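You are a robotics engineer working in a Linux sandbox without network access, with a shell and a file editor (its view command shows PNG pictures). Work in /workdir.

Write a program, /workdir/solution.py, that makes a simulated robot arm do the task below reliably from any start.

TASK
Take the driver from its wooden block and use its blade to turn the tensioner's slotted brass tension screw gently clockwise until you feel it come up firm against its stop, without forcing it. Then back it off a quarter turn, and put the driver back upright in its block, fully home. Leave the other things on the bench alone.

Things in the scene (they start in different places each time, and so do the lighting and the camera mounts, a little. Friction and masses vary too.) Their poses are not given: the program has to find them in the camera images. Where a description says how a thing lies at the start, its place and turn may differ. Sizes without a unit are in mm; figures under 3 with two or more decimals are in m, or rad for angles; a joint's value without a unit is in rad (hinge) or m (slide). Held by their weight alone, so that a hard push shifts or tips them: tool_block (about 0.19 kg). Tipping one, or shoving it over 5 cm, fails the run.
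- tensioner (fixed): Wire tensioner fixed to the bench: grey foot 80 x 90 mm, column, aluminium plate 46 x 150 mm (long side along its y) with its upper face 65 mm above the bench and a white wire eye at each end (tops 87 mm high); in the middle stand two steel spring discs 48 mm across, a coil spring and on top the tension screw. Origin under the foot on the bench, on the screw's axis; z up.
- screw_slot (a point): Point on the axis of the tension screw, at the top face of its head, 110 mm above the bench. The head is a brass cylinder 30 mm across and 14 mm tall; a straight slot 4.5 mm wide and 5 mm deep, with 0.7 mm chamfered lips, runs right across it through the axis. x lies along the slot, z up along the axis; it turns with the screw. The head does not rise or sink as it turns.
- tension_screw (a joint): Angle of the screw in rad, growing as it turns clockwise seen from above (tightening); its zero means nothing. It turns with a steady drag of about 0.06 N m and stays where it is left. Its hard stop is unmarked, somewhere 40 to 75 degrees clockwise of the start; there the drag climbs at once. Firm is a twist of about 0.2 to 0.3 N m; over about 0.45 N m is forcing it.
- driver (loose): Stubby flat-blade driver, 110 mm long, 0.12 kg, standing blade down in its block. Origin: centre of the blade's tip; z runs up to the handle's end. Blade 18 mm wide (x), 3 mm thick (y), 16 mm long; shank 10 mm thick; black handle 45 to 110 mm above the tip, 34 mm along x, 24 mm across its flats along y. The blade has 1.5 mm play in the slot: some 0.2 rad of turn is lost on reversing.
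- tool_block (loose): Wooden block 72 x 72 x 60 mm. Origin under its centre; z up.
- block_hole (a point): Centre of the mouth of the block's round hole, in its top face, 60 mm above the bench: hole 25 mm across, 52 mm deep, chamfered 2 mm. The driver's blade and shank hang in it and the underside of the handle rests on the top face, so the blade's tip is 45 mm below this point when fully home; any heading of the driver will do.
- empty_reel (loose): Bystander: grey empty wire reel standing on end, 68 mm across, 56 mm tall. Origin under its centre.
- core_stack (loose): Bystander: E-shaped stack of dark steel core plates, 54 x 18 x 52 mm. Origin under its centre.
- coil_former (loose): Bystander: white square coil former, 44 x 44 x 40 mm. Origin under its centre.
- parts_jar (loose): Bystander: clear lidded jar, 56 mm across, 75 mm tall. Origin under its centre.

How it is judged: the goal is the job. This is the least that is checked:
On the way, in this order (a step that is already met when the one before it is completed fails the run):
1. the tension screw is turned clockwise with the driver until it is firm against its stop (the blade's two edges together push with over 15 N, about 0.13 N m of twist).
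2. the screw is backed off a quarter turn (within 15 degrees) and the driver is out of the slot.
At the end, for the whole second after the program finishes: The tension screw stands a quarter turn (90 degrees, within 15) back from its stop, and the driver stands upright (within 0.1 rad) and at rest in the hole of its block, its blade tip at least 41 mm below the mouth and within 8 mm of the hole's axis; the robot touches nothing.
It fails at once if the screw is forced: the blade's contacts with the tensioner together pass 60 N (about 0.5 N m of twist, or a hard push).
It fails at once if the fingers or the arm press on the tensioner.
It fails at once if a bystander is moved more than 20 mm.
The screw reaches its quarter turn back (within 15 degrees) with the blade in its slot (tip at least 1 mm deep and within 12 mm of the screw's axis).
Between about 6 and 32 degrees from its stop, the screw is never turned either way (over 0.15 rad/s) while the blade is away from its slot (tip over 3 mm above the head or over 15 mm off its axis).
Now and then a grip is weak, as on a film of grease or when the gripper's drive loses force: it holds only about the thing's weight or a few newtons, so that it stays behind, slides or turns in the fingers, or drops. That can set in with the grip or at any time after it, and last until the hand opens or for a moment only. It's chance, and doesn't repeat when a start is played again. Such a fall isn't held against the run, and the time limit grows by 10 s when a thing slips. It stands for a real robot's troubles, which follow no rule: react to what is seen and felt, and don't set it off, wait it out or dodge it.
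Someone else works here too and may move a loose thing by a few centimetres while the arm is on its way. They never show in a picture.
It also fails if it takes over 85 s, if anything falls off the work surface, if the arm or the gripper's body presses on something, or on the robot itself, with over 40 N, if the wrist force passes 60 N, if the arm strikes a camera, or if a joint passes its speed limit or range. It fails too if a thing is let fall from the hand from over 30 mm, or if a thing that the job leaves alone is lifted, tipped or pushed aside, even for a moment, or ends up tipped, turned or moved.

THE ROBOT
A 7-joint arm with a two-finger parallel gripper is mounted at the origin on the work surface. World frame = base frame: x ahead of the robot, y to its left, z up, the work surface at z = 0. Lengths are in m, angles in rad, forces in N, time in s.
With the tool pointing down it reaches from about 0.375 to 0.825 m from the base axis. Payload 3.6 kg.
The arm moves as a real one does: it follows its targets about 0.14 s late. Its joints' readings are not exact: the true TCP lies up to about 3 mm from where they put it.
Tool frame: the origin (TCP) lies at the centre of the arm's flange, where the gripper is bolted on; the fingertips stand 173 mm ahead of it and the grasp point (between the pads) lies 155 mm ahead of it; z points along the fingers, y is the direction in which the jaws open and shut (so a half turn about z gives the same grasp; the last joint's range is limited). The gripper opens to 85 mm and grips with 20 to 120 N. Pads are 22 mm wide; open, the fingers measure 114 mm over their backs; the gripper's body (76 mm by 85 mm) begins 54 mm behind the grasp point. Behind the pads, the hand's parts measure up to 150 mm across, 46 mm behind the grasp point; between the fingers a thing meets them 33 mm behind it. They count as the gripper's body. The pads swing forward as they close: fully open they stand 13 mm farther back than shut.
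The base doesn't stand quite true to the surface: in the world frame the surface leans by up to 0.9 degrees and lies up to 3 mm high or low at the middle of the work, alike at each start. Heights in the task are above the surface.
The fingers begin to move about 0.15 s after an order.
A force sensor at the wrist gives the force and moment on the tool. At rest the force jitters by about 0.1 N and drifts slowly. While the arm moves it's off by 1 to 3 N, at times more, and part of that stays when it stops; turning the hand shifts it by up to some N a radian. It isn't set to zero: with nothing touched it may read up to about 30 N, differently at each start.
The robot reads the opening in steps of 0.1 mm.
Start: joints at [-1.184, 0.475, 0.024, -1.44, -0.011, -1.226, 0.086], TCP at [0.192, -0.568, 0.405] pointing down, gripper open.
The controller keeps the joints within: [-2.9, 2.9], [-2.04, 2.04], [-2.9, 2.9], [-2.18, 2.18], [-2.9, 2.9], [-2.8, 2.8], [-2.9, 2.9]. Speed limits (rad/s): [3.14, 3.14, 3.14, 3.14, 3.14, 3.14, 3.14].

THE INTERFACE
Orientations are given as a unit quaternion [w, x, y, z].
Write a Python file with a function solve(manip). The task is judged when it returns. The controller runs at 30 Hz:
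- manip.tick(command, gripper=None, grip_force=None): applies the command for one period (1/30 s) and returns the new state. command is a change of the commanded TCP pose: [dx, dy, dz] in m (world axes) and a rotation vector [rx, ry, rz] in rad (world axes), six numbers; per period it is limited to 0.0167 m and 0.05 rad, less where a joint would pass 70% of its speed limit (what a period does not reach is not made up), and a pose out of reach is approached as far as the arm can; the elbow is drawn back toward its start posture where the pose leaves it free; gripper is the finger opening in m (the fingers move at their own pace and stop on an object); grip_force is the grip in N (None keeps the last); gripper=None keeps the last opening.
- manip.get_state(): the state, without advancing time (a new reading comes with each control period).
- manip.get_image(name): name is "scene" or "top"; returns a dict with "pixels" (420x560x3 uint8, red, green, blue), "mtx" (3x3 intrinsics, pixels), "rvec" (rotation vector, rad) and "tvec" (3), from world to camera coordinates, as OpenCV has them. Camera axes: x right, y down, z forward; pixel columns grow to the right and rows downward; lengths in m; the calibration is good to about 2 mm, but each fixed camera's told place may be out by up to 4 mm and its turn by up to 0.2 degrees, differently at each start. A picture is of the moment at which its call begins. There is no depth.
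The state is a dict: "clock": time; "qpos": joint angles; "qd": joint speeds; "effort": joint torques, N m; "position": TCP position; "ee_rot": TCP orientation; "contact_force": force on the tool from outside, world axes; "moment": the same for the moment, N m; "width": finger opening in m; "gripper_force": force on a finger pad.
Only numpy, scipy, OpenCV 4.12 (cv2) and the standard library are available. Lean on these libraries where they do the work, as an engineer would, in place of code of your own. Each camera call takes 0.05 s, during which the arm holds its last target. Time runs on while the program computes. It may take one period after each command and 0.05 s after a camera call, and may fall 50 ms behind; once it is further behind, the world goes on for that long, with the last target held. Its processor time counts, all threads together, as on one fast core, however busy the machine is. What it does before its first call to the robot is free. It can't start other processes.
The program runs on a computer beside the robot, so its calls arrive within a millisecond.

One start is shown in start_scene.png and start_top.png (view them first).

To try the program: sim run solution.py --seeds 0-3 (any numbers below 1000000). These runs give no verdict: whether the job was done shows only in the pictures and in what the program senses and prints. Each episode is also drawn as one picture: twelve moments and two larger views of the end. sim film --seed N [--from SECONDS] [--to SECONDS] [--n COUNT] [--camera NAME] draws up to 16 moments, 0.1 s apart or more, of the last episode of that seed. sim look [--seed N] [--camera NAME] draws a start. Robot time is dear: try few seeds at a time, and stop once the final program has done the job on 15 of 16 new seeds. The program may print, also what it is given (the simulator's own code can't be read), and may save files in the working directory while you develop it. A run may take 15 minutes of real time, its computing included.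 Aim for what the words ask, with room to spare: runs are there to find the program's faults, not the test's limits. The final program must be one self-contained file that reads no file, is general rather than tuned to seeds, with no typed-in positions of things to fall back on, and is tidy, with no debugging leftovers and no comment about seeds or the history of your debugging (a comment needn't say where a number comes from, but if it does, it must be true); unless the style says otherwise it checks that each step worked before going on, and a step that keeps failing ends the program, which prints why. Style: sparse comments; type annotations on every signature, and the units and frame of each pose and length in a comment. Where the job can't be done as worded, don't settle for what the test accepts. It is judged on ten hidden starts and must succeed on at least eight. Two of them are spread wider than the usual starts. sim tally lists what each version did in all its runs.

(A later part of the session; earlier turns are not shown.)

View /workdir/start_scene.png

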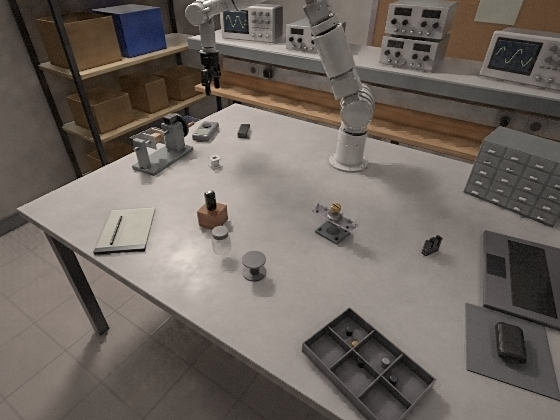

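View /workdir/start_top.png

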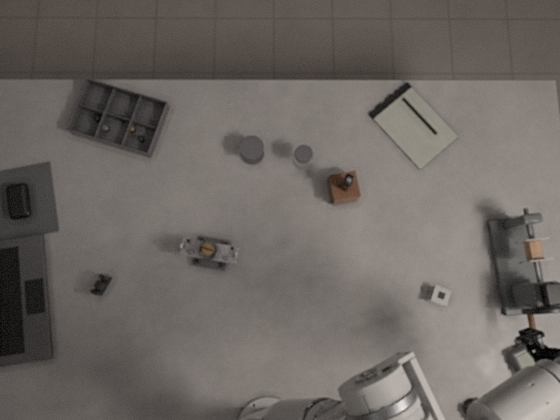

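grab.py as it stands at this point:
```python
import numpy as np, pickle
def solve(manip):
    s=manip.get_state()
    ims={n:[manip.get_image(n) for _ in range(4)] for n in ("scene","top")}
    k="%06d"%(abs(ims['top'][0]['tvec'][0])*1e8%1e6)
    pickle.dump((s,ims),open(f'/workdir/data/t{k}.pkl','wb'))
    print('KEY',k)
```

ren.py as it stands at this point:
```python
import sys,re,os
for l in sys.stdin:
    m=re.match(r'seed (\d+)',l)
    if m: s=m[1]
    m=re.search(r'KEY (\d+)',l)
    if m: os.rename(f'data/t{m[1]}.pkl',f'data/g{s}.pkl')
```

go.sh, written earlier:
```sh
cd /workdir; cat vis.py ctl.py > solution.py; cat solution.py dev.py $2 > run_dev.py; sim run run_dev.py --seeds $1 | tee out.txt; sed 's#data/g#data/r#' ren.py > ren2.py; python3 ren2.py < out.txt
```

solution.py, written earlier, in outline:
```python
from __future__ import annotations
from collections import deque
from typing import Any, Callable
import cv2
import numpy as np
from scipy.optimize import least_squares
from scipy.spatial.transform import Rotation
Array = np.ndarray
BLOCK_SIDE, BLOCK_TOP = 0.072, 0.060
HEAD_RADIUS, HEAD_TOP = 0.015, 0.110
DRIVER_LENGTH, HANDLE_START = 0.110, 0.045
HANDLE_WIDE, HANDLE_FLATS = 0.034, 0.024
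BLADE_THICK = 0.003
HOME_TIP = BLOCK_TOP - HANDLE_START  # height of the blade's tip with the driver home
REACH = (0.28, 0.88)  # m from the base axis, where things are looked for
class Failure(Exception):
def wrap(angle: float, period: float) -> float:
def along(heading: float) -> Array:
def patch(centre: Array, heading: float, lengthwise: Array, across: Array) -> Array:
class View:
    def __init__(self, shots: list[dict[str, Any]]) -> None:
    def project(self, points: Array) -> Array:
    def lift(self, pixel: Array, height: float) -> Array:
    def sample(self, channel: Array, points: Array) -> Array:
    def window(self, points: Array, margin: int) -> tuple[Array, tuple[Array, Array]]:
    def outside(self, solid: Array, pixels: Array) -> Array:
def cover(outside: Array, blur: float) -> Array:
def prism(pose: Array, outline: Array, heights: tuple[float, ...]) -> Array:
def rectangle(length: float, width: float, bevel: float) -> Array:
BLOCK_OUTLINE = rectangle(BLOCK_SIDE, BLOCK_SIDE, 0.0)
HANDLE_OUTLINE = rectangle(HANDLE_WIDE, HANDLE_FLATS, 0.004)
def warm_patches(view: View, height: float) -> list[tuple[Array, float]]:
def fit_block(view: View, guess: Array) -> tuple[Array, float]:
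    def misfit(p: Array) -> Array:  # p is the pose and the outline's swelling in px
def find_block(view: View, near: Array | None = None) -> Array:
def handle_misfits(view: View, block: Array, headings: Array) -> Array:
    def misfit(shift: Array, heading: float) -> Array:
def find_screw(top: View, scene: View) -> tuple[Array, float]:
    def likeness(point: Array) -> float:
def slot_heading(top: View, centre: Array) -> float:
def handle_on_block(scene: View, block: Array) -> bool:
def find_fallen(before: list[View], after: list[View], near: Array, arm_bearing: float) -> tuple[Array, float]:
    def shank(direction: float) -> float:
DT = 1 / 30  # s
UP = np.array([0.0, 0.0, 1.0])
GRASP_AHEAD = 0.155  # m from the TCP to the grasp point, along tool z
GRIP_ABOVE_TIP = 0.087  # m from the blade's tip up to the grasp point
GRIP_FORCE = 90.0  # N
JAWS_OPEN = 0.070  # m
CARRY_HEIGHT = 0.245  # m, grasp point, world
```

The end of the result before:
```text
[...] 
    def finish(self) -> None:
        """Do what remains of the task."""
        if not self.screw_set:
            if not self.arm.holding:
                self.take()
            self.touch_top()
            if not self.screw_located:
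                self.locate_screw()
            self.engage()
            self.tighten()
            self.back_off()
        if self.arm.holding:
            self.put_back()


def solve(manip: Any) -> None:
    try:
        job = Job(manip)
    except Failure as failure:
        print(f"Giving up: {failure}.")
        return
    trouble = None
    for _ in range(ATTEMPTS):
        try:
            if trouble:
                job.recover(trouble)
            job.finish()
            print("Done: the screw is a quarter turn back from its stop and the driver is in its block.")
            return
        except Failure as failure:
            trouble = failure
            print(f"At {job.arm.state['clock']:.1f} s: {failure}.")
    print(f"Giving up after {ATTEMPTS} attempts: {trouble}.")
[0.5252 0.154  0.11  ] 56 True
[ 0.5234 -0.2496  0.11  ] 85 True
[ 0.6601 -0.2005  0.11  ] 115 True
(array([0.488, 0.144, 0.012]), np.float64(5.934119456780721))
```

```bash
cd /workdir; sim run solution.py --seeds 100-107 | tee a1.txt
```

```text
seed 100: ran (42.96 s, 0.07 s of it while the program computed)
  peaks (forces smoothed over 0.04 s; joint_speed as a share of its limit): {'wrist_N': 11.46, 'joint_speed': 0.54}
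  printed:
    Firm at 0.22 N m after 73 degrees.
    Done: the screw is a quarter turn back from its stop and the driver is in its block.
seed 101: ran (51.99 s, 0.09 s of it while the program computed)
  peaks (forces smoothed over 0.04 s; joint_speed as a share of its limit): {'wrist_N': 11.78, 'joint_speed': 0.6}
  printed:
    At 11.1 s: the handle slides in the fingers.
    Firm at 0.26 N m after 55 degrees.
    Done: the screw is a quarter turn back from its stop and the driver is in its block.
seed 102: ran (42.28 s, 0.1 s of it while the program computed)
  peaks (forces smoothed over 0.04 s; joint_speed as a share of its limit): {'wrist_N': 16.94, 'joint_speed': 0.55}
  printed:
    Firm at 0.22 N m after 71 degrees.
    Done: the screw is a quarter turn back from its stop and the driver is in its block.
seed 103: ran (53.16 s, 0.09 s of it while the program computed)
  peaks (forces smoothed over 0.04 s; joint_speed as a share of its limit): {'wrist_N': 11.22, 'joint_speed': 0.39}
  printed:
    At 7.4 s: the handle slides in the fingers.
    Firm at 0.22 N m after 82 degrees.
    Done: the screw is a quarter turn back from its stop and the driver is in its block.
seed 104: ran (41.37 s, 0.08 s of it while the program computed)
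  peaks (forces smoothed over 0.04 s; joint_speed as a share of its limit): {'wrist_N': 12.46, 'joint_speed': 0.55}
  printed:
    Firm at 0.23 N m after 55 degrees.
    Done: the screw is a quarter turn back from its stop and the driver is in its block.
seed 105: ran (54.95 s, 0.08 s of it while the program computed)
  peaks (forces smoothed over 0.04 s; joint_speed as a share of its limit): {'wrist_N': 12.01, 'joint_speed': 0.41}
  printed:
    At 11.9 s: the handle slides in the fingers.
    Firm at 0.23 N m after 59 degrees.
    Done: the screw is a quarter turn back from its stop and the driver is in its block.
seed 106: ran (48.46 s, 0.07 s of it while the program computed)
  peaks (forces smoothed over 0.04 s; joint_speed as a share of its limit): {'wrist_N': 12.36, 'joint_speed': 0.38}
  printed:
    Firm at 0.24 N m after 76 degrees.
    Done: the screw is a quarter turn back from its stop and the driver is in its block.
seed 107: ran (43.36 s, 0.07 s of it while the program computed)
  peaks (forces smoothed over 0.04 s; joint_speed as a share of its limit): {'wrist_N': 16.56, 'joint_speed': 0.43}
  printed:
    Firm at 0.23 N m after 64 degrees.
    Done: the screw is a quarter turn back from its stop and the driver is in its block.
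seed 100 drawn, picture: /workdir/pics/film_48_100.png
seed 101 drawn, picture: /workdir/pics/film_48_101.png
seed 102 drawn, picture: /workdir/pics/film_48_102.png
seed 103 drawn, picture: /workdir/pics/film_48_103.png
seed 104 drawn, picture: /workdir/pics/film_48_104.png
seed 105 drawn, picture: /workdir/pics/film_48_105.png
seed 106 drawn, picture: /workdir/pics/film_48_106.png
seed 107 drawn, picture: /workdir/pics/film_48_107.png
8 run
```

```bash
cd /workdir; bash go.sh 101,105 | grep -v "KEY\|drawn"; python3 - <<'E'
import pickle,numpy as np
for s in (101,105):
    log,_=pickle.load(open(f'data/r{s}.pkl','rb')); f0=log[100]['contact_force']; print(s)
    for i,l in enumerate(log):
        if l['clock']<13 and ((l['tag']=='take' and l['position'][2]<.262 and i%2==0) or (l['tag']=='grip_flats' and l['gripper_force']>60 and log[i+1]['gripper_force']<60)): print(l['tag'],round(l['clock'],2),round(l['width']*1e3,1),round(l['gripper_force']),round(l['position'][2]*1e3,1),round(l['cmd'][2]*1e3,1),round((l['contact_force']-f0)[2],1),round(np.degrees(l['h'])))
E
```

```text
seed 101: ran (52.07 s, 0.07 s of it while the program computed)
  peaks (forces smoothed over 0.04 s; joint_speed as a share of its limit): {'wrist_N': 10.82, 'joint_speed': 0.59}
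  printed:
    Firm at 0.26 N m after 60 degrees.
    Done: the screw is a quarter turn back from its stop and the driver is in its block.
    T 46.5 grip_flats@6.5 engage@27.0 tighten@29.1 back_off@34.0 put_back@38.6
    peak twist 0.288 q7 2.31 handle guess/used [10. 21.]
    grip force min/med [82. 86.] width [0.0236 0.0236 0.0251]
    slot: start 83, blade at stop 23, end 122 -> seen back-off 93
seed 105: ran (51.27 s, 0.07 s of it while the program computed)
  peaks (forces smoothed over 0.04 s; joint_speed as a share of its limit): {'wrist_N': 17.0, 'joint_speed': 0.41}
  printed:
    Firm at 0.25 N m after 58 degrees.
    Done: the screw is a quarter turn back from its stop and the driver is in its block.
    T 47.1 grip_flats@5.2 engage@26.4 tighten@28.5 back_off@33.2 put_back@37.9
    peak twist 0.286 q7 1.79 handle guess/used [ 10. -46.]
    grip force min/med [88. 88.] width [0.0231 0.0231 0.0231]
    slot: start 81, blade at stop 23, end 123 -> seen back-off 94
2 run
101
grip_flats 7.02 27.7 80 257.6 257.0 3.8 10
grip_flats 7.12 23.4 61 257.2 257.0 2.6 10
grip_flats 9.08 25.1 83 258.2 257.0 -1.0 22
grip_flats 10.62 23.2 70 256.8 257.0 3.3 27
take 11.58 23.6 86 257.3 256.5 1.4 21
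take 11.65 23.6 86 257.3 255.5 4.2 21
take 11.72 23.6 87 257.2 254.5 9.3 21
take 11.78 23.6 87 257.2 258.2 8.9 21
take 11.85 23.6 87 257.3 258.2 5.4 21
take 11.92 23.6 87 257.3 258.2 3.9 21
take 11.98 23.6 87 257.3 259.4 3.3 21
take 12.05 23.6 86 257.3 263.0 1.4 21
take 12.12 23.6 86 257.6 268.8 -2.1 21
take 12.18 23.6 86 260.9 276.7 -1.8 21
105
grip_flats 5.85 37.8 90 257.6 257.0 5.5 10
grip_flats 8.38 33.3 89 259.0 257.0 7.3 44
take 11.32 23.1 88 256.8 256.0 -1.0 -46
take 11.38 23.1 88 256.7 255.0 2.5 -46
take 11.45 23.1 89 256.7 254.0 10.0 -46
take 11.52 23.1 90 256.7 257.7 8.1 -46
take 11.58 23.1 88 256.8 257.7 -0.9 -46
take 11.65 23.1 88 257.1 257.7 -0.9 -46
take 11.72 23.1 88 257.3 258.9 -1.0 -46
take 11.78 23.1 88 257.9 262.5 -1.4 -46
take 11.85 23.1 88 259.6 268.3 -1.8 -46
```

```bash
cd /workdir; sim run solution.py --seeds 108-115 | tee a2.txt | grep -v drawn; sim tally | tail -8; python3 - <<'E'
import cv2,glob,numpy as np,re
T=[]
fs={int(m[1]):m[2] for f in('a1.txt','a2.txt') for m in re.finditer(r'seed (\d+) drawn, picture: (\S+)',open(f).read())}
for s in sorted(fs):
    im=cv2.imread(fs[s])[675:,600:][150:330,160:480]; im=cv2.resize(im,None,fx=1.5,fy=1.5,interpolation=cv2.INTER_CUBIC); cv2.putText(im,str(s),(5,20),0,.7,(0,255,255),2); T.append(im)
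while len(T)%4: T.append(T[0]*0)
cv2.imwrite('ends.png',np.vstack([np.hstack(T[i:i+4]) for i in range(0,len(T),4)]))
E
```

View /workdir/ends.png

```text
seed 108: ran (43.79 s, 0.07 s of it while the program computed)
  peaks (forces smoothed over 0.04 s; joint_speed as a share of its limit): {'wrist_N': 14.85, 'joint_speed': 0.41}
  printed:
    Firm at 0.24 N m after 70 degrees.
    Done: the screw is a quarter turn back from its stop and the driver is in its block.
seed 109: ran (44.28 s, 0.09 s of it while the program computed)
  peaks (forces smoothed over 0.04 s; joint_speed as a share of its limit): {'wrist_N': 16.38, 'joint_speed': 0.56}
  printed:
    Firm at 0.23 N m after 53 degrees.
    Done: the screw is a quarter turn back from its stop and the driver is in its block.
seed 110: ran (46.4 s, 0.08 s of it while the program computed)
  peaks (forces smoothed over 0.04 s; joint_speed as a share of its limit): {'wrist_N': 15.7, 'joint_speed': 0.49}
  printed:
    Firm at 0.23 N m after 55 degrees.
    Done: the screw is a quarter turn back from its stop and the driver is in its block.
seed 111: ran (46.61 s, 0.09 s of it while the program computed)
  peaks (forces smoothed over 0.04 s; joint_speed as a share of its limit): {'wrist_N': 15.89, 'joint_speed': 0.43}
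  printed:
    Firm at 0.23 N m after 66 degrees.
    Done: the screw is a quarter turn back from its stop and the driver is in its block.
seed 112: ran (42.75 s, 0.07 s of it while the program computed)
  peaks (forces smoothed over 0.04 s; joint_speed as a share of its limit): {'wrist_N': 10.78, 'joint_speed': 0.55}
  printed:
    Firm at 0.23 N m after 67 degrees.
    Done: the screw is a quarter turn back from its stop and the driver is in its block.
seed 113: ran (43.64 s, 0.09 s of it while the program computed)
  peaks (forces smoothed over 0.04 s; joint_speed as a share of its limit): {'wrist_N': 15.38, 'joint_speed': 0.42}
  printed:
    Firm at 0.22 N m after 50 degrees.
    Done: the screw is a quarter turn back from its stop and the driver is in its block.
seed 114: ran (44.72 s, 0.07 s of it while the program computed)
  peaks (forces smoothed over 0.04 s; joint_speed as a share of its limit): {'wrist_N': 12.08, 'joint_speed': 0.39}
  printed:
    Firm at 0.24 N m after 56 degrees.
    Done: the screw is a quarter turn back from its stop and the driver is in its block.
seed 115: ran (1.55 s)
  peaks (forces smoothed over 0.04 s; joint_speed as a share of its limit): {'wrist_N': 0.12, 'joint_speed': 0.0}
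  printed:
    Giving up: the wooden block is not in sight.
8 run
version 8, run_dev.py: 2 runs, on seeds 1,11; peak wrist force 26 N, highest fall 139 mm, largest shift of a thing to be left alone 0 mm
version 9, run_dev.py: 1 runs, on seeds 0; peak wrist force 21 N, highest fall 0 mm, largest shift of a thing to be left alone 0 mm
version 10, run_dev.py: 1 runs, on seeds 7; peak wrist force 18 N, highest fall 0 mm, largest shift of a thing to be left alone 0 mm
version 11, run_dev.py: 3 runs, on seeds 2,4,8; peak wrist force 62 N, highest fall 35 mm, largest shift of a thing to be left alone 0 mm
version 12, run_dev.py: 1 runs, on seeds 4; peak wrist force 30 N, highest fall 61 mm, largest shift of a thing to be left alone 0 mm
version 13, run_dev.py: 1 runs, on seeds 10; peak wrist force 12 N, highest fall 0 mm, largest shift of a thing to be left alone 0 mm
version 14, solution.py as it stands: 16 runs, on seeds 100-115; peak wrist force 17 N, highest fall 0 mm, largest shift of a thing to be left alone 0 mm
version 15, run_dev.py: 2 runs, on seeds 101,105; peak wrist force 17 N, highest fall 0 mm, largest shift of a thing to be left alone 0 mm
```

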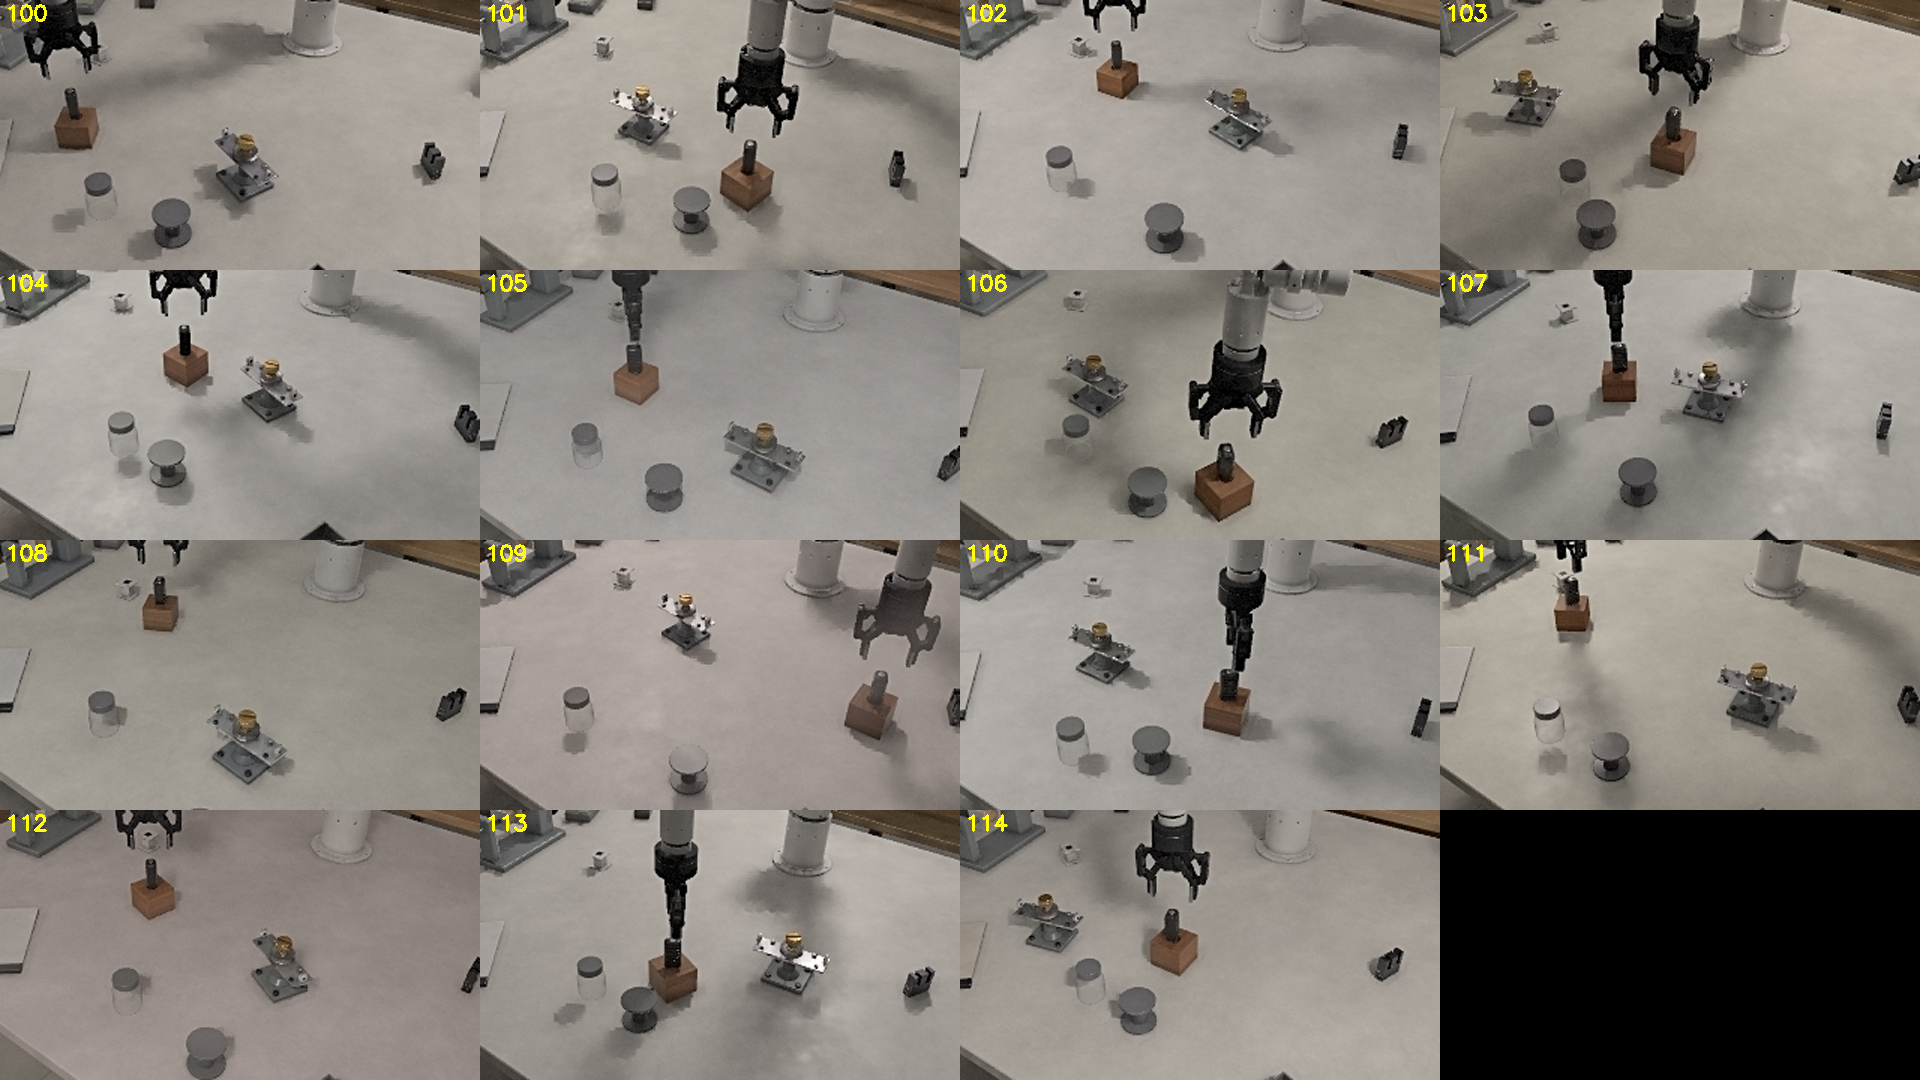

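```bash
cd /workdir; sim run grab.py --seeds 115 | python3 ren.py; python3 - <<'E'
import pickle
from solution import *
d=pickle.load(open(f'data/g115.pkl','rb'))[1]; top,sc=View(d['top'][:3]),View(d['scene'][:2])
for v in (top,sc):
    print([(p.round(3),round(float(a),4),round(fit_block(v,fit_block(v,np.r_[p[:2],0])[0])[1],3)) for p,a in warm_patches(v,.036)])
cv2.imwrite('zc.png',np.vstack([np.hstack([d[n][0]['pixels'][...,::-1] for n in('top','scene')]),np.hstack([cv2.applyColorMap(np.clip(v.warmth*900,0,255).astype(np.uint8),cv2.COLORMAP_TURBO) for v in(top,sc)])]))
E
```

View /workdir/zc.png

```text
[(array([ 0.46 , -0.71 ,  0.036]), 0.0025, 0.782), (array([0.469, 0.12 , 0.036]), 0.0017, 0.022), (array([ 0.442, -0.186,  0.036]), 0.001, 3.236), (array([0.439, 0.159, 0.036]), 0.0005, 0.023), (array([ 0.274, -0.687,  0.036]), 0.0008, 1.345)]
[(array([ 0.352, -0.794,  0.036]), 0.0009, 1.398), (array([ 0.359, -0.247,  0.036]), 0.0009, 1.082), (array([0.469, 0.13 , 0.036]), 0.0066, 0.008)]
```

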